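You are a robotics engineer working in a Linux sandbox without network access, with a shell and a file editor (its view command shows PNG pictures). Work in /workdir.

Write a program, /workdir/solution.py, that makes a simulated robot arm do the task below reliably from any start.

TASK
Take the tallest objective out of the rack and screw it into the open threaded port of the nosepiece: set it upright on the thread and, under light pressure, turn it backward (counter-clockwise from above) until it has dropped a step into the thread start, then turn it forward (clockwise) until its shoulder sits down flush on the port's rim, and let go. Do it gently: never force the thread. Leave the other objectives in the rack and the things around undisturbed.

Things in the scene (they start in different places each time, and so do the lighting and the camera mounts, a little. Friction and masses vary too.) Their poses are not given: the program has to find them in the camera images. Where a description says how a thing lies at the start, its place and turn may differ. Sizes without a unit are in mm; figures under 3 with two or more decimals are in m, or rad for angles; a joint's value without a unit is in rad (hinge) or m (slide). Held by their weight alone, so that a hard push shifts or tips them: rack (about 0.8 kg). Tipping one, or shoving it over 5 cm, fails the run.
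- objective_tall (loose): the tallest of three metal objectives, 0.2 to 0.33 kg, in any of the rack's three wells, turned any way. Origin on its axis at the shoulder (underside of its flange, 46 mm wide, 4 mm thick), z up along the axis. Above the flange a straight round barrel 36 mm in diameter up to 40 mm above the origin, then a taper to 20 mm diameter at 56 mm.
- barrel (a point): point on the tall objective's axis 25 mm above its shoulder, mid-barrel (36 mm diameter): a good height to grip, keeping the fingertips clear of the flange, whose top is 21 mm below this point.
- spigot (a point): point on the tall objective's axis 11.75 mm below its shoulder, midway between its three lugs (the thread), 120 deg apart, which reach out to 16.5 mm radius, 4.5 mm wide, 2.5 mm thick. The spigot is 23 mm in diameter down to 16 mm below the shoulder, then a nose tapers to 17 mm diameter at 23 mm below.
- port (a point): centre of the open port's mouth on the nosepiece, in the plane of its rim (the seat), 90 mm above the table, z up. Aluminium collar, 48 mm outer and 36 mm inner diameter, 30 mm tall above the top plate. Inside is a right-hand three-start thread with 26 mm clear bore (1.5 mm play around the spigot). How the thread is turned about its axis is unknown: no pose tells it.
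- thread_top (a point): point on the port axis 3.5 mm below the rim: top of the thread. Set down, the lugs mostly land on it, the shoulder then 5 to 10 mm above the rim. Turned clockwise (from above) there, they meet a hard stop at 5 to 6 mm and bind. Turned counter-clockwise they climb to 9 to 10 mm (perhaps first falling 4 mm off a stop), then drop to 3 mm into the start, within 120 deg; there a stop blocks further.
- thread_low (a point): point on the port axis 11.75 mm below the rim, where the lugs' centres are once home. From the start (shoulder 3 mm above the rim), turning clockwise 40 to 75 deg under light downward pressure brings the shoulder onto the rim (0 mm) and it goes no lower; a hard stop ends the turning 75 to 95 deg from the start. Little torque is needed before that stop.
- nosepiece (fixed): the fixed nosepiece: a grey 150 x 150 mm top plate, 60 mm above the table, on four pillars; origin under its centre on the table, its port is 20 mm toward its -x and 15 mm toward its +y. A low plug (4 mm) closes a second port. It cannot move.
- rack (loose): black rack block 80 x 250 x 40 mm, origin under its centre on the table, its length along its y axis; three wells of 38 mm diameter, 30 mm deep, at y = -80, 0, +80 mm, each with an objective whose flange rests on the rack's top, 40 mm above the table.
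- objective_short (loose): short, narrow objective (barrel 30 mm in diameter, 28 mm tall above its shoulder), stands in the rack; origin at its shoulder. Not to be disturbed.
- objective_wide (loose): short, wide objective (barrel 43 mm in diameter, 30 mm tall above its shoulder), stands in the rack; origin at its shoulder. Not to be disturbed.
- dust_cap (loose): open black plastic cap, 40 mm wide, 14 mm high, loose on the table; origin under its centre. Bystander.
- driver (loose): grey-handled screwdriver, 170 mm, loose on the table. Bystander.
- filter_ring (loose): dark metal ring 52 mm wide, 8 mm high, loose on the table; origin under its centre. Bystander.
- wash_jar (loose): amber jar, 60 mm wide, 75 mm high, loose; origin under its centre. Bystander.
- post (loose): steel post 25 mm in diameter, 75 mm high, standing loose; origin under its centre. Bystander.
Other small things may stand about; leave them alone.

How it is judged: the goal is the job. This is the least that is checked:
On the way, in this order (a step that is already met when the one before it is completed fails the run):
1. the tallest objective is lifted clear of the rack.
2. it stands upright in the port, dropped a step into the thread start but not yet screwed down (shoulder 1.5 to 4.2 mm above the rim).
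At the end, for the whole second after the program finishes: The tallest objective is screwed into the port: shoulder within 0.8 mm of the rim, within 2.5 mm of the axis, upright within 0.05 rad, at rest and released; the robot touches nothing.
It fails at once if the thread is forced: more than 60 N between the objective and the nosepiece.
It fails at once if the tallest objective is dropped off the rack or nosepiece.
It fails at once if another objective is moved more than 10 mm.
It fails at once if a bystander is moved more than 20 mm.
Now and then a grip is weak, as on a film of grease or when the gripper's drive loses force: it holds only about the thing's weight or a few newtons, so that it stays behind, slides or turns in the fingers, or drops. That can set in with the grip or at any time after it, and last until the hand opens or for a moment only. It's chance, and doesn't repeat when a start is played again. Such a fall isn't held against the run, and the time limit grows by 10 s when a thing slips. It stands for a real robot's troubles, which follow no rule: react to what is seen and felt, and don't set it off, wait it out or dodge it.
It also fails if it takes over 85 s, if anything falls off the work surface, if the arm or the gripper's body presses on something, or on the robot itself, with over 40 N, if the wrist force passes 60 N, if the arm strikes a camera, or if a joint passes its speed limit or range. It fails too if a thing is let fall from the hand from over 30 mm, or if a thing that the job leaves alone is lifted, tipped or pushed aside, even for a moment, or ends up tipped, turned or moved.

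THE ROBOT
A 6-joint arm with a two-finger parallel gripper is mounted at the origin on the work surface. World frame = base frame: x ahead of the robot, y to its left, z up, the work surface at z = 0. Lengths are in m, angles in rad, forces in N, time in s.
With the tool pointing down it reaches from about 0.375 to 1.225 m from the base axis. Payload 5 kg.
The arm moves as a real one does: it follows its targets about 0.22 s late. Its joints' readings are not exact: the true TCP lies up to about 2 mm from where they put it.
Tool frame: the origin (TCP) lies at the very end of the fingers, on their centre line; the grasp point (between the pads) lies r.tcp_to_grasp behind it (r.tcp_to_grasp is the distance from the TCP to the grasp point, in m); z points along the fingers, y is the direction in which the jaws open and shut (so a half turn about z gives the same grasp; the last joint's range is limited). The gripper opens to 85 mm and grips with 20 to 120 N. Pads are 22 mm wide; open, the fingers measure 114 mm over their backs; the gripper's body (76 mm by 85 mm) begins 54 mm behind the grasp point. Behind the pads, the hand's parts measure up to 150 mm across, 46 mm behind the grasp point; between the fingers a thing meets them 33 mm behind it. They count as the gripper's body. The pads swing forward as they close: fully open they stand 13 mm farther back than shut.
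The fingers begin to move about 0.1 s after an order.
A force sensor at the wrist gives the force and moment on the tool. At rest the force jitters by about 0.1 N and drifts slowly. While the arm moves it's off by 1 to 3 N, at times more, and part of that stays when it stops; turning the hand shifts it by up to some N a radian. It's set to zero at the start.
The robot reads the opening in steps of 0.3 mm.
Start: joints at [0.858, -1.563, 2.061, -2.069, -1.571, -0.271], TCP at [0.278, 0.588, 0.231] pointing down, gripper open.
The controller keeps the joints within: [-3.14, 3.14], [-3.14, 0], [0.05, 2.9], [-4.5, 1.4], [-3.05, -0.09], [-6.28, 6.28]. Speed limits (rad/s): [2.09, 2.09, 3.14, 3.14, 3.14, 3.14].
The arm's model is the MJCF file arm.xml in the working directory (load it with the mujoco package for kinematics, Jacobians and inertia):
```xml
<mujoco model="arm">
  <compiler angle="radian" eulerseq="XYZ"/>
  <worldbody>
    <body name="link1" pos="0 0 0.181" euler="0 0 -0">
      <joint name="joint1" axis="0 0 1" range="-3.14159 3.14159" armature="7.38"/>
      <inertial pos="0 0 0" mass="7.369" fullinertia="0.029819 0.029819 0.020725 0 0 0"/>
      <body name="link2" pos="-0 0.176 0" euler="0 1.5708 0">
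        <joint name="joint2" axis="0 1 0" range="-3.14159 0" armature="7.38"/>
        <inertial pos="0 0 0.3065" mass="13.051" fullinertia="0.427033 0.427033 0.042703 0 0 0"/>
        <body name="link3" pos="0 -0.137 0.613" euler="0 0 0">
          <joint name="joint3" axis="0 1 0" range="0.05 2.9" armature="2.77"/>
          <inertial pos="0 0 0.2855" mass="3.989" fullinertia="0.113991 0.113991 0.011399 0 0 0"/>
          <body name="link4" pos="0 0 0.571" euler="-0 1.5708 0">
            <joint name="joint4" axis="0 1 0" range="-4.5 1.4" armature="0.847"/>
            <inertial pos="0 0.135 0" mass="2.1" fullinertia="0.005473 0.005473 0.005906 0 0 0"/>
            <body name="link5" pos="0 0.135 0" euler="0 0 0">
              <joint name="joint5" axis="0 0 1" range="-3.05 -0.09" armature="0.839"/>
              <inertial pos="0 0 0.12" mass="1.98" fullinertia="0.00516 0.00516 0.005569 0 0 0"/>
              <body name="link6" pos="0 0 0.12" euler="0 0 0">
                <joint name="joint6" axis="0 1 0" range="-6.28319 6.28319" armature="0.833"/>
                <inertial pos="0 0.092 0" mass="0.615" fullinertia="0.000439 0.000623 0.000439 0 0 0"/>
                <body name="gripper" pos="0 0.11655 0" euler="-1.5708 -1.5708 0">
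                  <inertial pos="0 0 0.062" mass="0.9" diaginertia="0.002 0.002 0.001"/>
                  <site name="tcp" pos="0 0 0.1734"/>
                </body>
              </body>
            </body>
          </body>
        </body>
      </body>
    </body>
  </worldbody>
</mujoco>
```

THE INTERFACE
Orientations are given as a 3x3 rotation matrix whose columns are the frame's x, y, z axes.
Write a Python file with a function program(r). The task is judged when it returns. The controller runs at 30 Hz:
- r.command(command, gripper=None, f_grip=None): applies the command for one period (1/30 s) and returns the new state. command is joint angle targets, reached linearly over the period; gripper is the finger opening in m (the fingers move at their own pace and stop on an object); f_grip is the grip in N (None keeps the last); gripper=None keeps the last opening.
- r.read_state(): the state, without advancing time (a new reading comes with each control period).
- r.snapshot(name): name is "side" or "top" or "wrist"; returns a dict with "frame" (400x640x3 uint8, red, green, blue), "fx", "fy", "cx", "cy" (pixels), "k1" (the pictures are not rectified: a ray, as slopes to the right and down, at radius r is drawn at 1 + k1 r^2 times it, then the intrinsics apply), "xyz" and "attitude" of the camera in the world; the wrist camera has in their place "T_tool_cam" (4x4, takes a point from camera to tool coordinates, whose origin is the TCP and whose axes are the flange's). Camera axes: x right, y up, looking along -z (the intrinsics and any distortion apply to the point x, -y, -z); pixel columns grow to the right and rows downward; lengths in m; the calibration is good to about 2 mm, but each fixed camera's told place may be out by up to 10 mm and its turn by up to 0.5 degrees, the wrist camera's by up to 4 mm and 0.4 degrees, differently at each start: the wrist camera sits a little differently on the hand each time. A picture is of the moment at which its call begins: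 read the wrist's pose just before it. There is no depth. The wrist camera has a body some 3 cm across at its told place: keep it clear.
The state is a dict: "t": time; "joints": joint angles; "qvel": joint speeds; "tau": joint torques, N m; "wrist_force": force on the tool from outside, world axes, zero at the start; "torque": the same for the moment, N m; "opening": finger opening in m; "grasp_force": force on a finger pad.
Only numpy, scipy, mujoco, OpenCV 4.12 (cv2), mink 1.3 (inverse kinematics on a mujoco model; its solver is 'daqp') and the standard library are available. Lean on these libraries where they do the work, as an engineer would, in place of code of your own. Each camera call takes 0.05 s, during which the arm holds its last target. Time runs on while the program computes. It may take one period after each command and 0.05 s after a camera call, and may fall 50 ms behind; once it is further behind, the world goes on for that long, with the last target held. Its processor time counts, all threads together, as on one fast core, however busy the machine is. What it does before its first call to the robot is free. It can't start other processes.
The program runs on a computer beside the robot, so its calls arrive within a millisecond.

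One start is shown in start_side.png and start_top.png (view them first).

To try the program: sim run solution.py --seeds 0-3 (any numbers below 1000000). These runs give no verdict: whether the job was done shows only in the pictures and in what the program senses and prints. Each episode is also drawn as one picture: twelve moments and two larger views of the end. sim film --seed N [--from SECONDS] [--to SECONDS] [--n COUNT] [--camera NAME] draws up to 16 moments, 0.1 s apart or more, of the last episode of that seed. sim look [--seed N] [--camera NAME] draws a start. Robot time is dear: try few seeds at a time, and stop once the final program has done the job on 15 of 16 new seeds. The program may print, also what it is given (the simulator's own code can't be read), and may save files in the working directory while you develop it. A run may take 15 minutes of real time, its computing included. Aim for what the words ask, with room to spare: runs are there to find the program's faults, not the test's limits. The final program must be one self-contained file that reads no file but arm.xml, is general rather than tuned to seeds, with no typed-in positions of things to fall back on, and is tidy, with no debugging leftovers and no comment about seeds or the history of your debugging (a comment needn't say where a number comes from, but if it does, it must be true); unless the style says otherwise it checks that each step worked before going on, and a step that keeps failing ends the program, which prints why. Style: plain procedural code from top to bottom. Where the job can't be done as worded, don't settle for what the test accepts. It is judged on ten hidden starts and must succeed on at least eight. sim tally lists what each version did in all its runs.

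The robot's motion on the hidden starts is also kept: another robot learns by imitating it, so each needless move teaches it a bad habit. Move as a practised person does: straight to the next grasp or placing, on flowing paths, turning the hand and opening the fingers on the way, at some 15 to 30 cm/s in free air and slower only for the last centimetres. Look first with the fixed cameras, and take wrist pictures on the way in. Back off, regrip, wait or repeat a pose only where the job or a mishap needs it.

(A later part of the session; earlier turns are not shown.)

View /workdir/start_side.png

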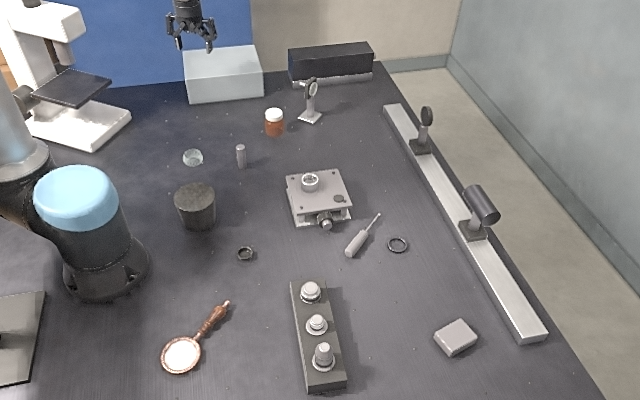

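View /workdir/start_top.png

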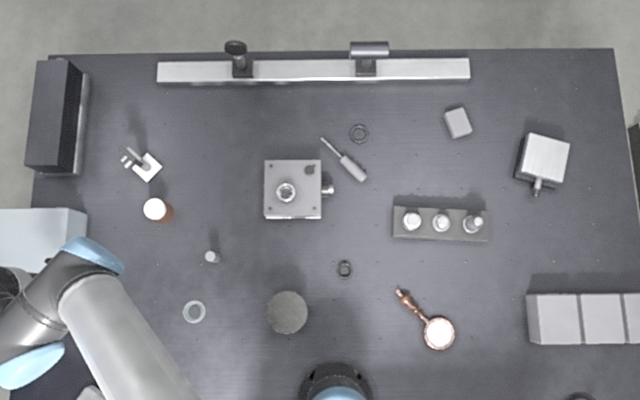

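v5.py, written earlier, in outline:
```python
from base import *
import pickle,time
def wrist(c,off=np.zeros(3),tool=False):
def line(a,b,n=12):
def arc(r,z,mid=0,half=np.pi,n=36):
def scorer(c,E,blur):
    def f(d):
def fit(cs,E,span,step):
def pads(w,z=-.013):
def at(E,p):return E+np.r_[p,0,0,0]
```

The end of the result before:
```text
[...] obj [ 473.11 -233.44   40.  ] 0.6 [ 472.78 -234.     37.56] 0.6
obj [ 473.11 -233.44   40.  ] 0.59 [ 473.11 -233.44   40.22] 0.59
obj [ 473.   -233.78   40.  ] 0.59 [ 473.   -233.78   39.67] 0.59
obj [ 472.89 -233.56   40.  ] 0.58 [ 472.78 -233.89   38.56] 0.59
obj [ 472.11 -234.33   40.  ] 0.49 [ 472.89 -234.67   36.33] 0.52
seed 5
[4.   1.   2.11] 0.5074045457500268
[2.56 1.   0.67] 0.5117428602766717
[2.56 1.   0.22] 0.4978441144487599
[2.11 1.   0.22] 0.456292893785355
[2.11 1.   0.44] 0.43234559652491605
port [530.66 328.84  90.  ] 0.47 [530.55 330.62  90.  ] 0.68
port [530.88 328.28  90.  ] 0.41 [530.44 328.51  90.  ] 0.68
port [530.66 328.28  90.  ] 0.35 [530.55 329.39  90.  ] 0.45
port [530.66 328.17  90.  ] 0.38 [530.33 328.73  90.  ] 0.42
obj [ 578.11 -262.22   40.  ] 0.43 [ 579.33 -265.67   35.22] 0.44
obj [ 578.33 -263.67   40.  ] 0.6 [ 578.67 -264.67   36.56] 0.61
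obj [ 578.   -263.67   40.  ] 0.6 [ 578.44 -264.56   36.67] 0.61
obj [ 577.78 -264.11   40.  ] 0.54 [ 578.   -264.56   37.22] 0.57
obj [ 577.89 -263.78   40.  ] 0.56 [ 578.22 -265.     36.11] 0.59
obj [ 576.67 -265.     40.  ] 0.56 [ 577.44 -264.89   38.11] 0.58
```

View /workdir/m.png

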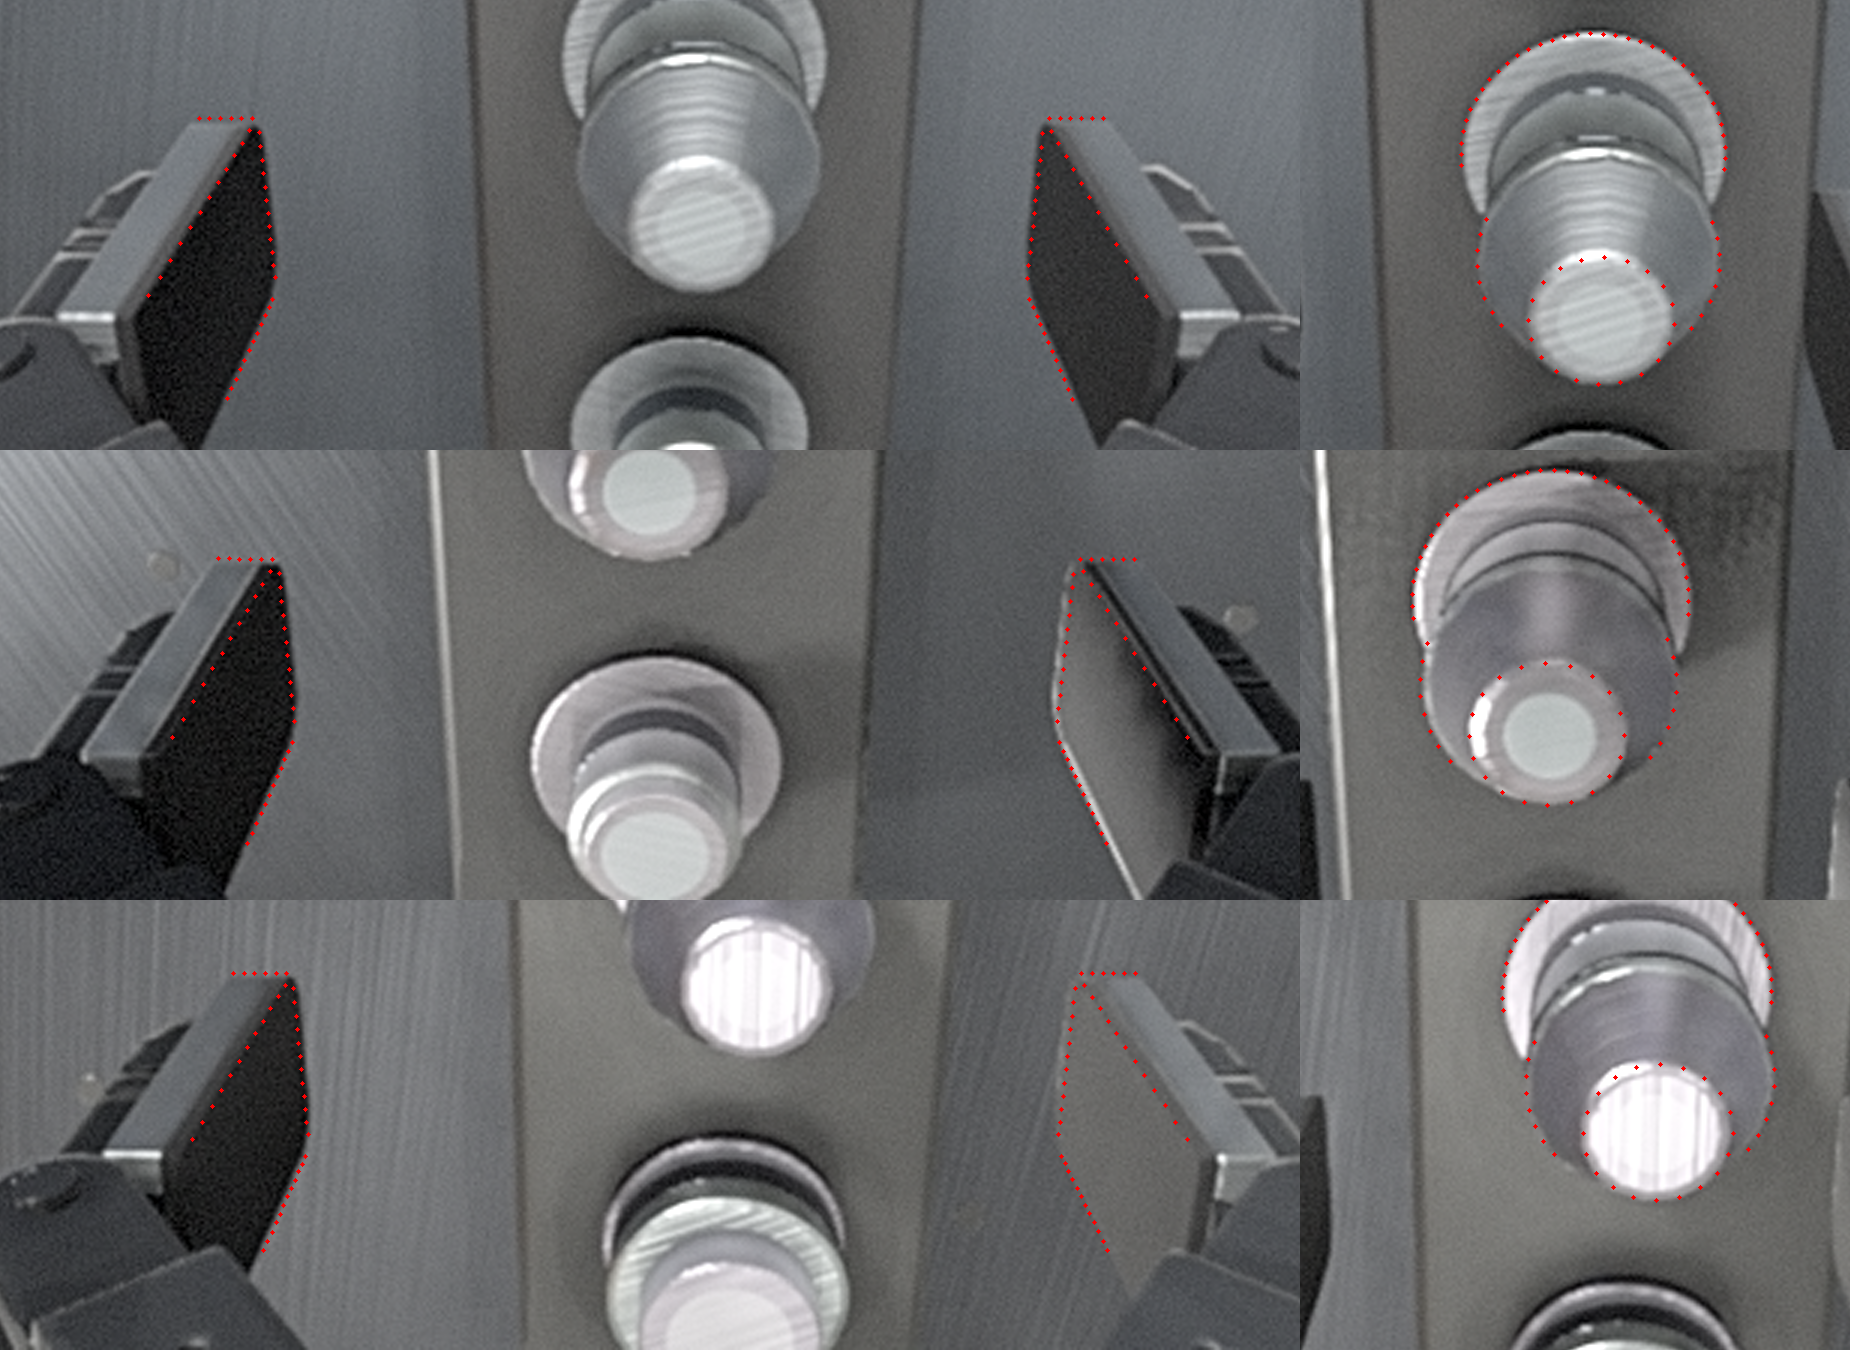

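```bash
cd /workdir; cat > v6.py <<'E'
from v5 import *
from scipy.optimize import least_squares,minimize
np.set_printoptions(precision=2,suppress=True,linewidth=200)
def cam(c,x,tool=False):
    p,R=(np.zeros(3),np.eye(3)) if tool else fk(c['state']['joints']);T=c['T_tool_cam']
    return dict(c,xyz=p+R@(T[:3,3]+x[:3]),attitude=R@Rotation.from_rotvec(x[3:6]).as_matrix()@T[:3,:3])
def meas(c,E,W):
    g=cv2.GaussianBlur(grey(c),(0,0),.8);u=proj(c,E[:,:3]);t=proj(c,E[:,:3]+1e-4*E[:,3:])-u;t/=np.linalg.norm(t,axis=1)[:,None];n=np.c_[t[:,1],-t[:,0]]
    o=np.arange(-W,W+.01,.1);S=lambda k:sum(cv2.remap(g,(u[:,None]+j*t[:,None]+(o+k)[None,:,None]*n[:,None]).astype(np.float32),None,cv2.INTER_CUBIC) for j in(-1,0,1))/3
    a=abs(S(.5)-S(-.5));i=a.argmax(1);ok=(a.max(1)>3)&(i>0)&(i<len(o)-1)&(u>5).all(1)&(u<[635,395]).all(1)
    return u+o[i][:,None]*n,n,ok
ims=[];out={}
for s,port,obj,off in((1,[586.1,148.3],[431,-152.8],[1.2,2.6,1.5]),(3,[525.8,117],[472.6,-234],[-.5,-.2,2.8]),(5,[530.5,328.5],[577.6,-264.5],[-3.3,-1,-.3])):
    D=pickle.load(open(f'data/fly{s}.pkl','rb'));P=D['pics']
    x=np.r_[np.array(off)/1e3,0,0,0,np.array(port)/1e3,.09,D['n'][3],np.array(obj)/1e3]
    def model(i,x):
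        if i<5:
            Rz=Rotation.from_euler('z',x[9]).as_matrix();cs=[Rz@[.02+i*.075,-.015+j*.075,-.03] for i,j in[(1,1),(1,-1),(-1,-1),(-1,1)]]
            return at(np.vstack([line(cs[i-1],cs[i]) for i in range(4)]+[arc(.024,0,n=16)]),x[6:9])
        p=np.r_[x[10:12],x[8]-.05];v=wrist(P[i])['xyz']-np.r_[obj,0]/1e3;a=np.arctan2(v[1],v[0])
        return at(np.vstack([arc(.023,.0035,a,1.7)]),p)
    for W in(5,3,2,2):
        M={i:meas(cam(P[i],x),model(i,x),W) for i in range(1,11)}
        f=lambda x:np.concatenate([((proj(cam(P[i],x),model(i,x)[:,:3])-u)*n).sum(1)[ok] for i,(u,n,ok) in M.items()]+[[(x[8]-.09)*1e3]])
        r=least_squares(f,x,loss='soft_l1',f_scale=.4,x_scale=1e-3);x=r.x
    print(s,x[:3]*1e3,np.degrees(x[3:6]),x[6:9]*1e3,x[10:]*1e3,np.median(abs(r.fun)));out[s]=x[:6]
    row=[]
    for sg in(-1,1):
      for c in(P[2],P[8]):
        c=cam(c,x,True);Z,Y=np.mgrid[-.008:-.058:-.0001,.038:.056:.0001]
        a=cv2.remap(c['frame'][...,::-1],proj(c,np.stack([Y*0+.011,sg*Y,Z],-1)).astype(np.float32),None,cv2.INTER_CUBIC)
        Z,X=np.mgrid[-.008:-.058:-.0001,-.014:.014:.0001]
        b=cv2.remap(c['frame'][...,::-1],proj(c,np.stack([X,X*0+sg*.04275,Z],-1)).astype(np.float32),None,cv2.INTER_CUBIC)
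        for m in(a,b):
            m=cv2.convertScaleAbs(m,alpha=1.6);m[::20,::20]=m[1::20,::20]=(0,0,255);row.append(m)
    ims.append(np.hstack(row))
cv2.imwrite('m.png',np.vstack(ims));pickle.dump(out,open('data/cal.pkl','wb'))
E
python v6.py
```

View /workdir/m.png

```text
1 [ 2.19  3.71 -1.08] [0.14 0.   0.35] [586.45 147.67  90.  ] [ 431.51 -153.51] 0.2135979277316034
3 [0.45 0.51 0.16] [ 0.03 -0.05  0.16] [525.72 115.59  90.  ] [ 473.07 -234.58] 0.20376879375529616
5 [-1.82 -0.44 -3.12] [ 0.17 -0.13  0.1 ] [530.32 327.83  90.  ] [ 578.02 -265.07] 0.1984458224450736
```

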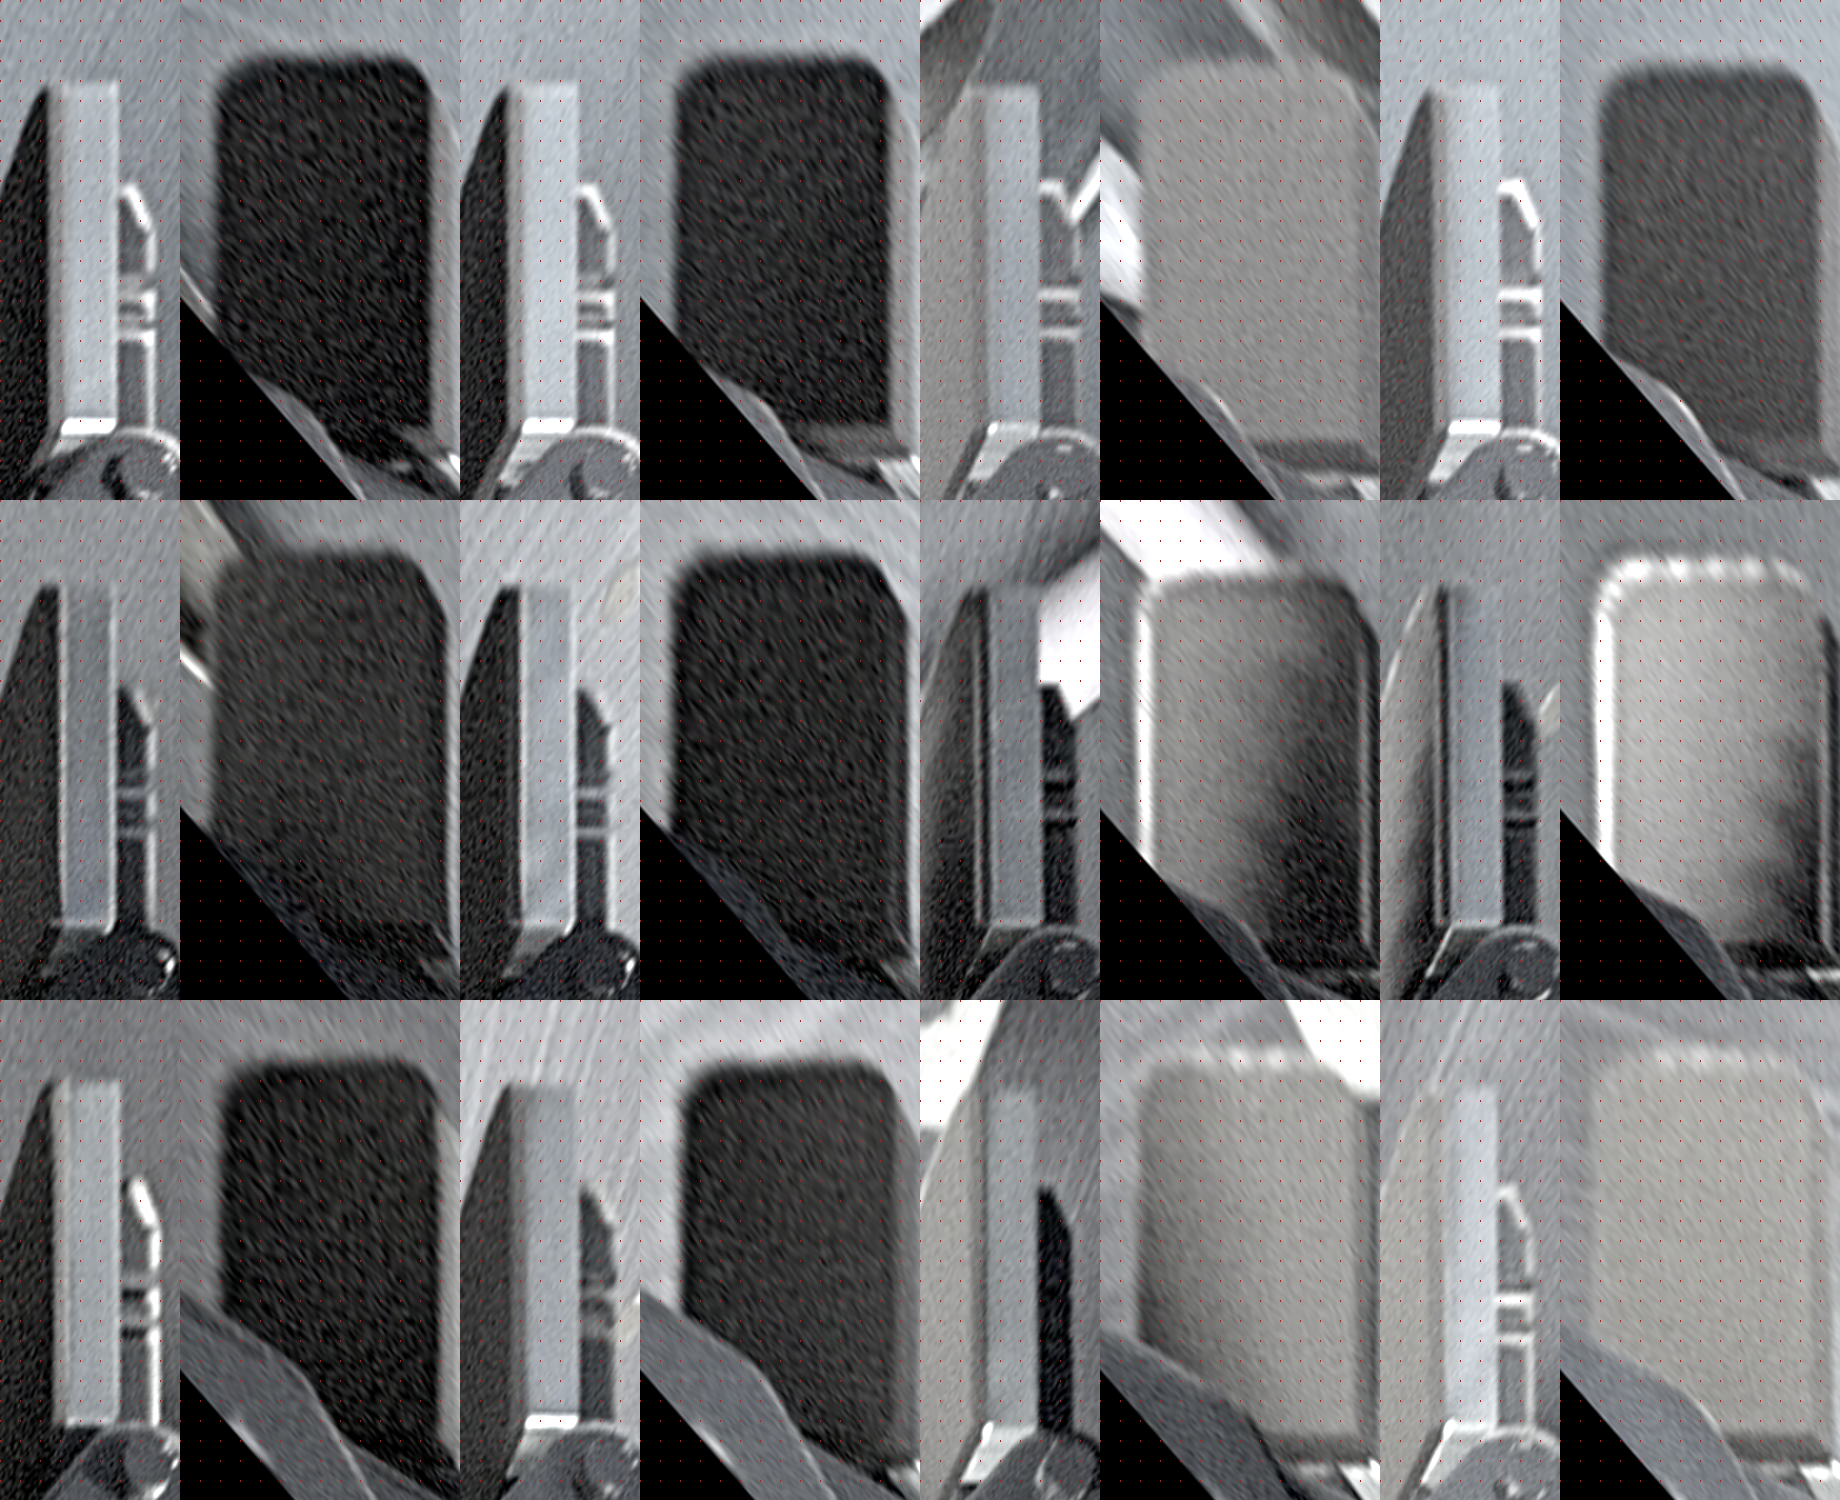

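```bash
cd /workdir; cat > v7.py <<'E'
from v5 import *
np.set_printoptions(precision=2,suppress=True,linewidth=200)
PADS=np.vstack([line(np.multiply(a,[1e-3,s,1e-3]),np.multiply(b,[1e-3,s,1e-3]),n) for s in(-1e-3,1e-3) for a,b,n in[
((11,44.2,-17),(11,44.2,-50),8),((11,49.8,-17),(11,49.8,-50),12),((11,43.5,-16.5),(11,49.5,-16.5),8),((11,44.5,-50.2),(11,49.5,-50.2),4),((-7,42.75,-13.7),(7,42.75,-13.7),8),((-10.5,42.75,-18),(-10.5,42.75,-35),8)]])
cal=pickle.load(open('data/cal.pkl','rb'))
for s in(1,3,5):
    D=pickle.load(open(f'data/fly{s}.pkl','rb'));P=D['pics'];x=cal[s];v=np.array([-.076,0,.115]);print(s,(x[:3]+np.cross(x[3:],v))*1e3)
    for c in P[:9]:
        d,sc=fit([wrist(c,tool=True)],PADS,[.006]*3,.001);print(-d*1e3,round(sc,2),end=';')
    print()
    for q,st in D['log'][-50::7]:print(st['wrist_force'],st['torque'],st['tau'])
def tall(c,p):
    v=c['xyz']-p;a=np.arctan2(v[1],v[0]);n=np.array([-np.sin(a),np.cos(a),0])
    return at(np.vstack([arc(.01,.056,n=16)]+[line(s*.018*n+[0,0,.015],s*.018*n+[0,0,.04],4) for s in(-1,1)]+[line(s*.018*n+[0,0,.042],s*.01*n+[0,0,.058],4) for s in(-1,1)]),p)
for s,truth in enumerate([0,1,2,1,2,1,2,1,1,0,1,0]):
    D=pickle.load(open(f'data/s{s}.pkl','rb'));k=find(D['top'],rack_pat,.125,.065,3.14);a=(k[3]+np.pi/2)%np.pi
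    W=[np.r_[k[1]+w*np.cos(a),k[2]+w*np.sin(a),.04] for w in(-.08,0,.08)];o=[]
    for cam in('top','side'):
        c=D[cam];v=c['xyz']-W[1];b=np.arctan2(v[1],v[0]);t=time.time()
        R=[fit([c],np.vstack([tall(c,p),at(arc(.023,.003,b,2,20),p)]),[.032,.032,0],.002) for p in W];o.append(np.array([r[1] for r in R]))
    print(s,truth,o,np.argmax(o[0]+o[1]),round(time.time()-t,3))
E
python v7.py
```

```text
1 [ 2.19  2.97 -1.08]
[ 2.11  2.67 -1.11] 0.51;[ 2.11  2.67 -1.11] 0.52;[ 2.    2.56 -0.89] 0.53;[ 2.    2.56 -0.89] 0.54;[ 2.    2.67 -0.89] 0.53;[ 2.22  2.78 -1.44] 0.46;[ 2.    2.67 -1.11] 0.53;[ 2.    2.56 -1.  ] 0.52;[ 2.11  2.67 -1.22] 0.52;
[2.21 2.86 0.24] [ 0.   -0.03 -0.04] [ -0.03 -13.29 -36.11  -4.07   0.01   0.  ]
[ 1.66  3.1  -0.54] [ 0.   -0.01 -0.03] [  0.02 -13.34 -36.08  -4.19  -0.    -2.79]
[ 2.29  4.25 -0.12] [ 0.01 -0.02 -0.04] [ -0.03 -13.3  -36.14  -4.03  -0.    -2.82]
[ 1.37  7.19 -1.01] [ 0.02 -0.03 -0.08] [ -0.1  -13.27 -36.19  -4.08  -0.02  -0.48]
[-0.36  8.4   0.02] [ 0.04 -0.   -0.12] [ -0.03 -13.32 -36.18  -4.09  -0.02   2.13]
[-0.46  9.48  0.02] [ 0.04 -0.02 -0.14] [ -0.01 -13.37 -36.12  -4.1   -0.06   2.75]
[-0.83  9.75 -0.11] [ 0.05  0.   -0.16] [  0.04 -13.42 -36.15  -4.09   0.01   0.58]
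[-0.87  9.65 -0.09] [ 0.06 -0.01 -0.15] [  0.   -13.32 -36.15  -4.13  -0.02   0.08]
3 [0.36 0.22 0.1 ]
[0.67 0.22 0.11] 0.58;[ 0.33 -0.22  0.78] 0.57;[ 0.22 -0.11  1.  ] 0.53;[-0.   -0.33  1.11] 0.49;[ 0.22 -0.11  0.89] 0.54;[ 0.56  0.11 -0.78] 0.54;[ 0.67 -0.   -0.56] 0.53;[ 0.67  0.11 -0.33] 0.53;[ 0.67  0.11 -0.33] 0.54;
[-0.09 -0.43 -0.54] [-0.02 -0.01  0.  ] [ -0.04 -29.68 -35.08  -4.02   0.06  -0.01]
[ 0.24 -0.46 -0.7 ] [-0.01 -0.01  0.  ] [  0.01 -29.83 -35.03  -3.91  -0.03  -2.77]
[0.28 0.26 0.37] [-0.01 -0.01 -0.  ] [ -0.02 -29.68 -34.95  -4.1   -0.11  -2.89]
[-1.34 -0.03  0.1 ] [-0.02 -0.    0.01] [ -0.01 -29.7  -35.09  -4.16   0.04  -0.54]
[-2.32  0.48 -0.02] [-0.01  0.    0.01] [  0.02 -29.87 -35.04  -4.13   0.05   2.05]
[-2.25  0.12 -0.37] [-0.02  0.01  0.02] [  0.04 -29.8  -35.09  -4.09  -0.01   2.79]
[-1.95  0.23 -0.59] [-0.01  0.02  0.02] [ -0.03 -29.7  -35.04  -4.13  -0.01   0.54]
[-2.19 -0.25 -0.57] [-0.01  0.01  0.02] [ -0.02 -29.66 -35.    -4.08   0.02   0.03]
5 [-2.09 -0.92 -3.3 ]
[-2.22 -0.89 -3.  ] 0.63;[-2.22 -1.22 -3.  ] 0.53;[-2.33 -1.22 -2.44] 0.51;[-2.33 -1.11 -2.44] 0.55;[-2.33 -1.22 -2.44] 0.52;[-2.   -0.89 -4.  ] 0.47;[-2.   -0.89 -3.67] 0.47;[-1.89 -0.89 -4.  ] 0.44;[-1.89 -0.89 -4.  ] 0.46;
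[-1.44 -1.12 -0.07] [-0.08  0.08 -0.  ] [  0.01 -45.02 -35.26  -4.08   0.04  -0.05]
[-1.28 -1.45  0.37] [-0.1   0.08 -0.01] [  0.07 -45.05 -35.22  -4.09   0.07  -2.82]
[-1.97 -1.74  1.46] [-0.16  0.08 -0.02] [ -0.11 -45.01 -35.27  -4.17   0.02  -2.8 ]
[-1.43 -2.56 -0.97] [-0.19  0.08 -0.04] [ -0.04 -45.06 -35.23  -4.08  -0.03  -0.47]
[-1.27 -4.51  0.66] [-0.29  0.05 -0.1 ] [ -0.07 -45.06 -35.24  -4.15  -0.06   2.11]
[-1.17 -5.3   0.44] [-0.36  0.06 -0.16] [ -0.   -45.05 -35.23  -4.     0.07   2.81]
[-0.68 -5.49 -0.01] [-0.36  0.03 -0.16] [ -0.07 -44.92 -35.23  -3.98  -0.02   0.54]
[-0.46 -5.74 -0.23] [-0.36  0.02 -0.16] [  0.11 -44.96 -35.21  -4.15   0.03   0.1 ]
0 0 [array([0.38, 0.36, 0.37]), array([0.52, 0.33, 0.29])] 0 0.049
1 1 [array([0.42, 0.44, 0.4 ]), array([0.31, 0.49, 0.26])] 1 0.046
2 2 [array([0.41, 0.38, 0.38]), array([0.32, 0.28, 0.51])] 2 0.042
3 1 [array([0.38, 0.37, 0.37]), array([0.31, 0.51, 0.26])] 1 0.043
4 2 [array([0.38, 0.38, 0.38]), array([0.26, 0.32, 0.45])] 2 0.045
5 1 [array([0.34, 0.33, 0.38]), array([0.26, 0.52, 0.32])] 1 0.046
6 2 [array([0.39, 0.4 , 0.37]), array([0.26, 0.29, 0.49])] 2 0.048
7 1 [array([0.35, 0.38, 0.37]), array([0.32, 0.49, 0.27])] 1 0.049
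8 1 [array([0.39, 0.45, 0.38]), array([0.3, 0.5, 0.3])] 1 0.047
9 0 [array([0.35, 0.3 , 0.39]), array([0.49, 0.28, 0.3 ])] 0 0.043
10 1 [array([0.39, 0.37, 0.32]), array([0.3 , 0.48, 0.29])] 1 0.041
11 0 [array([0.42, 0.34, 0.39]), array([0.5 , 0.25, 0.31])] 0 0.04
```

```bash
cd /workdir; cat > head.py <<'E'
"""Take the tallest objective out of the rack and screw it into the nosepiece's open port."""
from types import SimpleNamespace

import cv2
import mujoco
import numpy as np

cv2.setNumThreads(1)
MODEL = mujoco.MjModel.from_xml_path("arm.xml")
DATA = mujoco.MjData(MODEL)

DT = 1 / 30
RACK_TOP = 0.040
WELLS = (-0.080, 0.0, 0.080)
RIM = 0.090
PORT_ON_PLATE = np.array([-0.020, 0.015, 0.030])
BARREL = 0.036
GRIP_HEIGHT = 0.010         # TCP above the objective's shoulder
JAWS_OPEN = 0.060
GRIP_FORCE = 50.0
SPEED = 0.30                # cruising speed in free air


class Failure(Exception):
    """A step that could not be done; the text says why."""


# ---------------------------------------------------------------- kinematics

def rot_z(angle):
    c, s = np.cos(angle), np.sin(angle)
    return np.array([[c, -s, 0], [s, c, 0], [0, 0, 1]])


def pointing_down(yaw):
    return rot_z(yaw) @ np.diag([1.0, -1.0, -1.0])


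def forward(joints):
    DATA.qpos[:] = joints
    mujoco.mj_kinematics(MODEL, DATA)
    return DATA.site_xpos[0].copy(), DATA.site_xmat[0].reshape(3, 3).copy()


def jacobian():
    """The TCP's Jacobian at the joints last given to forward()."""
    jac = np.zeros((6, 6))
    mujoco.mj_comPos(MODEL, DATA)
    mujoco.mj_jacSite(MODEL, DATA, jac[:3], jac[3:], 0)
    return jac


def inverse(pose, joints):
    """Joints near the given ones for the pose (x, y, z, yaw), tool pointing down."""
    for _ in range(3):
        place, attitude = forward(joints)
        turn = pointing_down(pose[3]) @ attitude.T
        twist = (turn - turn.T)[[2, 0, 1], [1, 2, 0]] / 2
        joints = joints + np.linalg.solve(jacobian(), np.r_[pose[:3] - place, twist])
    return joints


# ---------------------------------------------------------------- vision

def project(view, points):
    local = (points - view["xyz"]) @ view["attitude"]
    x, y = -local[..., 0] / local[..., 2], local[..., 1] / local[..., 2]
    bend = 1 + view["k1"] * np.minimum(x * x + y * y, 2)
    return np.stack([view["fx"] * x * bend + view["cx"], view["fy"] * y * bend + view["cy"]], -1)


def grey(view):
    return cv2.cvtColor(view["frame"], cv2.COLOR_RGB2GRAY).astype(np.float32)


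def inside(distance):
    return np.clip(0.5 - distance / 0.004, 0, 1)


def plate_pattern(x, y):
    """The nosepiece from above: light plate, bright rim, darker bore, dark plug."""
    radius = np.hypot(x - PORT_ON_PLATE[0], y - PORT_ON_PLATE[1])
    return (inside(np.maximum(abs(x), abs(y)) - 0.075) + 0.5 * inside(abs(radius - 0.021) - 0.003)
            - 0.3 * inside(radius - 0.013) - 0.8 * inside(np.hypot(x - 0.048, y + 0.045) - 0.013))


def rack_pattern(x, y):
    """The rack from above: three bright discs on a dark block."""
    return (sum(inside(np.hypot(x, y - well) - 0.019) for well in WELLS)
            - 0.2 * inside(np.maximum(abs(x) - 0.040, abs(y) - 0.125)))


def match_pattern(view, pattern, half, height, xs, ys, yaws):
    """Best (score, x, y, yaw) of a pattern in the picture mapped onto a level plane."""
    step = xs[1] - xs[0]
    n = round(half / step)
    plane = np.stack(np.meshgrid(xs, ys, [height], indexing="ij"), -1)[:, :, 0]
    plan = cv2.remap(grey(view), project(view, plane).astype(np.float32), None,
                     cv2.INTER_LINEAR, borderMode=cv2.BORDER_REPLICATE)
    u, v = np.mgrid[-n:n + 1, -n:n + 1] * step
    matches = []
    for yaw in yaws:
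        c, s = np.cos(yaw), np.sin(yaw)
        template = pattern(c * u + s * v, c * v - s * u).astype(np.float32)
        _, score, _, (j, i) = cv2.minMaxLoc(cv2.matchTemplate(plan, template, cv2.TM_CCOEFF_NORMED))
        matches.append((score, xs[i + n], ys[j + n], yaw))
    return max(matches)


def find_pattern(view, pattern, half, height, name):
    """Search the table ahead of the robot, coarsely and then finely; gives place and yaw."""
    _, x, y, yaw = match_pattern(view, pattern, half, height, np.arange(0.18, 0.95, 0.005),
                                 np.arange(-0.65, 0.65, 0.005), np.arange(0, 2 * np.pi, 0.15))
    near = np.arange(-half - 0.012, half + 0.012, 0.002)
    score, x, y, yaw = match_pattern(view, pattern, half, height, x + near, y + near,
                                     yaw + np.linspace(-0.09, 0.09, 7))
    if score < 0.3:
        raise Failure(f"the {name} is not to be seen from above")
    return np.array([x, y, height]), yaw


# An outline is an array of edge points, each row a place and the edge's direction there.

def line(a, b, count):
    a, b = np.asarray(a, float), np.asarray(b, float)
    along = np.linspace(0.08, 0.92, count)[:, None]
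    return np.c_[a + along * (b - a), np.tile((b - a) / np.linalg.norm(b - a), (count, 1))]


def arc(radius, height, count, middle=0.0, half=np.pi):
    a = middle + half * (2 * np.arange(count) + 1 - count) / count
    return np.c_[radius * np.cos(a), radius * np.sin(a), np.full(count, height),
                 -np.sin(a), np.cos(a), np.zeros(count)]


def pads_outline():
    """Edges of the fully open finger pads in the tool frame."""
    edges_mm = [((11, 44.2, -17), (11, 44.2, -50), 8), ((11, 49.8, -17), (11, 49.8, -50), 12),
                ((11, 43.5, -16.5), (11, 49.5, -16.5), 8), ((11, 44.5, -50.2), (11, 49.5, -50.2), 4),
                ((-7, 42.75, -13.7), (7, 42.75, -13.7), 8), ((-10.5, 42.75, -18), (-10.5, 42.75, -35), 8)]
    return np.vstack([line(side * a, side * b, count) for a, b, count in edges_mm
                      for side in np.array([[1, 1, 1], [1, -1, 1]]) / 1000])


def objective_outline(view, shoulder):
    """Edges of the upright tall objective that the view can see."""
    sight = view["xyz"] - shoulder
    front = np.arctan2(sight[1], sight[0])
    edges = [arc(0.023, 0.0035, 28, front, 1.7), arc(0.010, 0.056, 18)]
    for side in (-1, 1):
        if np.hypot(*sight[:2]) < 0.4 * sight[2]:
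            edges.append(arc(0.018, 0.040, 8, front + side * 1.7, 0.6))
        else:
            low, neck, top = np.array([[0, side * 0.018, 0.015], [0, side * 0.018, 0.041],
                                       [0, side * 0.010, 0.058]]) @ rot_z(front).T
            edges += [line(low, neck, 4), line(neck, top, 4)]
    return np.vstack(edges)


def port_outline(plate_yaw):
    """Edges of the port's rim and of the top plate, about the port."""
    square = 0.075 * np.array([[1, 1, 0], [1, -1, 0], [-1, -1, 0], [-1, 1, 0]])
    corners = (square - PORT_ON_PLATE) @ rot_z(plate_yaw).T
    return np.vstack([arc(0.024, 0, 24), arc(0.018, 0, 24)]
                     + [line(corners[i - 1], corners[i], 8) for i in range(4)])


def edge_scores(view, outline, places, blur):
    """How well the picture's edges follow the outline put at each of the places (0 to 1)."""
    smooth = cv2.GaussianBlur(np.log(grey(view) + 20), (0, 0), blur)
    slopes = blur * cv2.merge([cv2.Sobel(smooth, -1, 1, 0), cv2.Sobel(smooth, -1, 0, 1)])
    points = outline[:, :3] + places.mean(0)
    along = project(view, points + 1e-4 * outline[:, 3:]) - project(view, points)
    along /= np.linalg.norm(along, axis=1, keepdims=True)
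    pixels = project(view, outline[:, :3] + places[:, None]).astype(np.float32)
    gx, gy = cv2.split(cv2.remap(slopes, pixels, None, cv2.INTER_LINEAR))
    across, astray = abs(gx * along[:, 1] - gy * along[:, 0]), abs(gx * along[:, 0] + gy * along[:, 1])
    return ((across - astray) / (across + astray + 0.4)).mean(1)


def fit_outline(view, outline, place, span, step):
    """Shift an outline within +-span of a place, on ever finer grids; gives place and score."""
    for blur in (1.5, 1.0, 1.0):
        axes = [step * np.arange(-round(s / step), round(s / step) + 1) for s in span]
        places = place + np.stack(np.meshgrid(*axes), -1).reshape(-1, 3)
        scores = edge_scores(view, outline, places, blur)
        place, span, step = places[scores.argmax()], np.minimum(span, step), step / 3
    return place, scores.max()

E
cat > exp_tail.py <<'E'

def tick(arm):
    before = arm.state
    arm.clock += np.clip(arm.r.read_state()["t"] + DT - arm.clock, DT, 1.5 * DT)
    pose = arm.goal.copy()
    arm.moves = [m for m in arm.moves if m[0] + m[1] > arm.clock]
    for start, duration, shift in arm.moves:
        pose -= shift * (1 - progress(arm.clock - start, duration))
    arm.joints = inverse(pose, arm.joints)
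    arm.state = arm.r.command(arm.joints, arm.jaws, GRIP_FORCE)
    arm.tcp, arm.attitude = forward(arm.state["joints"])

def progress(t, duration):
    ramp = min(0.6, duration / 2)
    def area(t):
        u = np.clip(t / ramp, 0, 1)
        return ramp * (u ** 3 - u ** 4 / 2) + max(t - ramp, 0)
    return (area(t) - area(t - duration + ramp)) / (duration - ramp)

def move(arm, duration, delay=0, xy=None, z=None, yaw=None):
    goal = arm.goal.copy()
    if xy is not None: goal[:2] = xy[:2]
    if z is not None: goal[2] = z
    if yaw is not None: goal[3] = yaw
    arm.moves.append((arm.clock + delay, duration, goal - arm.goal)); arm.goal = goal

def run(arm, T):
    end = arm.clock + T
    while arm.clock < end - 1e-6: tick(arm)

def wrist_view(arm):
    p, R = forward(arm.r.read_state()["joints"]); v = arm.r.snapshot("wrist"); T = v["T_tool_cam"]
    return dict(v, xyz=p + R @ (T[:3, 3] + arm.mount), attitude=R @ T[:3, :3], tcp=p, hand=R)

def program(r):
    top, side, w = [r.snapshot(n) for n in ("top", "side", "wrist")]
    plate, pyaw = find_pattern(top, plate_pattern, .11, .06, "n"); port = plate + rot_z(pyaw) @ PORT_ON_PLATE
    rack, ryaw = find_pattern(top, rack_pattern, .125, .065, "r"); rack[2] = RACK_TOP
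    wells = [rack + rot_z(ryaw) @ [0, y, 0] for y in WELLS]
    obj = max(wells, key=lambda p: fit_outline(side, objective_outline(side, p), p, (.032, .032, 0), .002)[1])
    T = w["T_tool_cam"]; d, sc = fit_outline(dict(w, xyz=T[:3, 3], attitude=T[:3, :3]), pads_outline(), np.zeros(3), [.005] * 3, .001)
    s = r.read_state(); p, R = forward(s["joints"])
    arm = SimpleNamespace(r=r, state=s, joints=s["joints"], goal=np.r_[p, np.arctan2(R[1, 0], R[0, 0])], moves=[], clock=s["t"], jaws=JAWS_OPEN, mount=-d)
    T = np.linalg.norm(obj[:2] - p[:2]) / SPEED + .6
    move(arm, T, xy=obj, yaw=(ryaw + np.pi / 2) % np.pi); move(arm, 2, T - 1.6, z=.115)
    run(arm, T - .2)
    v = wrist_view(arm); obj, sc = fit_outline(v, objective_outline(v, obj), obj, (.03, .03, 0), .0015); print(obj, sc)
    move(arm, .5, xy=obj); move(arm, 1.1, .2, z=RACK_TOP + GRIP_HEIGHT); run(arm, .65)
    v = wrist_view(arm); obj, sc = fit_outline(v, objective_outline(v, obj), obj, (.004, .004, 0), .001); print(obj, sc)
    move(arm, .3, xy=obj); run(arm, .8); arm.jaws = 0; run(arm, .8); wrist_view(arm); print(arm.state)
    move(arm, 1.2, z=RIM + .05 + GRIP_HEIGHT); run(arm, .8); wrist_view(arm)
    T = np.linalg.norm(obj[:2] - port[:2]) / SPEED + .6
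    move(arm, T, xy=port); run(arm, T - .5)
    for span in (.03, .004, .004):
        v = wrist_view(arm); port, sc = fit_outline(v, port_outline(pyaw), port, (span, span, 0), .0015); print(port, sc)
        move(arm, .4, xy=port); run(arm, .2)
    move(arm, 1, z=RIM + GRIP_HEIGHT + .013); run(arm, 1.4); wrist_view(arm)
    f0 = 0
    for i in range(6): tick(arm); f0 = f0 + arm.state["wrist_force"] / 6
    F = lambda: arm.state["wrist_force"] - f0
    while F()[2] < 2 and arm.goal[2] > RIM: arm.goal[2] -= .002 * DT; tick(arm)
    run(arm, .8)
    for i in range(30 * 16):
        f = F()[2]
        if f > 2: arm.goal[3] += np.radians(15) * DT
        arm.goal[2] += (.0001 * (f - 6) if f > 1 else -.002) * DT; tick(arm)
        if f > 35 or abs(arm.state["tau"][5]) > .8 or (arm.tcp[2] < RIM + GRIP_HEIGHT + .004 and f > 4): break
    run(arm, .5); wrist_view(arm)
    for i in range(30 * 5):
        f = F()[2]; arm.goal[3] -= np.radians(20) * DT
        arm.goal[2] += .0001 * (f - 10) * DT; tick(arm)
        if abs(f) > 35 or (i > 12 and abs(arm.state["tau"][5]) > .5): break
    run(arm, .5); wrist_view(arm); arm.jaws = JAWS_OPEN; run(arm, .5); move(arm, 1, z=.2); run(arm, 1.2); wrist_view(arm)
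E
cat > wrap.py <<'E'

_program = program
def program(r):
    import pickle, hashlib
    log, pics = [], []
    class W:
        tcp_to_grasp = r.tcp_to_grasp
        def read_state(s): return r.read_state()
        def command(s, q, gripper=None, f_grip=None):
            st = r.command(q, gripper, f_grip); log.append((np.array(q), st)); return st
        def snapshot(s, n):
            st = r.read_state(); c = r.snapshot(n); pics.append(dict(c, state=st, name=n)); return c
    try: _program(W())
    finally:
        h = hashlib.md5(np.array(pics[0]['xyz']).tobytes()).hexdigest()[:6]; print('log', h)
        pickle.dump(dict(log=log, pics=pics), open(f'data/run_{h}.pkl', 'wb'))
E
cat head.py exp_tail.py wrap.py > exp.py; sim run exp.py --seeds 1,3; python -c "import matplotlib"
```

```text
seed 1: ran (24.2 s, 0.1 s of it while the program computed)
  peaks (forces smoothed over 0.04 s; joint_speed as a share of its limit): {'wrist_N': 12.45, 'joint_speed': 0.39}
  printed:
    [ 0.432      -0.15333333  0.04      ] 0.5404184671386028
    [ 0.43122222 -0.15311111  0.04      ] 0.5518644149308783
    {'t': 5.3833, 'joints': array([-0.73120265, -1.64490143,  2.55872849, -2.48534649, -1.57086917,
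           -2.49044185]), 'qvel': array([-0.00045779, -0.00016519,  0.00054345, -0.00060805,  0.00014012,
            0.00118616]), 'tau': array([-5.10856761e-01, -1.86683014e+01, -2.79768366e+01, -4.01767311e+00,
            2.35786687e-01, -9.38958422e-03]), 'wrist_force': array([-1.66137579,  5.67261247, 12.00034589]), 'torque': array([ 0.73156425,  1.03520699, -0.04803736]), 'grasp_force': 49.02783705081674, 'opening': 0.034631999999999996}
    [0.58629991 0.1478074  0.09      ] 0.36842434071925884
    [0.58646657 0.14764073 0.09      ] 0.47201919836907413
    [0.58613324 0.14714073 0.09      ] 0.37662697559700603
    log 641378
seed 3: ran (32.02 s, 0.06 s of it while the program computed)
  peaks (forces smoothed over 0.04 s; joint_speed as a share of its limit): {'wrist_N': 20.98, 'joint_speed': 0.37}
  printed:
    [ 0.4735 -0.234   0.04  ] 0.5434045558857629
    [ 0.47305556 -0.23411111  0.04      ] 0.5927553669566771
    {'t': 5.7417, 'joints': array([-0.79546707, -1.52040866,  2.43683553, -2.48796704, -1.57081124,
           -1.86469282]), 'qvel': array([-7.33228239e-04, -4.14692098e-04,  3.65123733e-04, -4.11016016e-04,
            7.94006872e-05,  2.14381268e-04]), 'tau': array([-5.32590988e-01, -3.11477226e+01, -2.78775619e+01, -3.82207355e+00,
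           -1.73230219e-02, -5.30546403e-02]), 'wrist_force': array([-1.65847587,  1.82306816,  7.63297363]), 'torque': array([ 0.4470409 ,  0.49209919, -0.00455964]), 'grasp_force': 49.51548649230972, 'opening': 0.034631999999999996}
    [0.5258032  0.11644039 0.09      ] 0.1952586481645262
    [0.52663653 0.11644039 0.09      ] 0.3789210382899707
    [0.52646986 0.11610706 0.09      ] 0.3727222444058776
    log ac1158
seed 1 drawn, picture: /workdir/pics/film_17_1.png
seed 3 drawn, picture: /workdir/pics/film_17_3.png
2 run
Traceback (most recent call last):
  File "<string>", line 1, in <module>
    import matplotlib
ModuleNotFoundError: No module named 'matplotlib'
```

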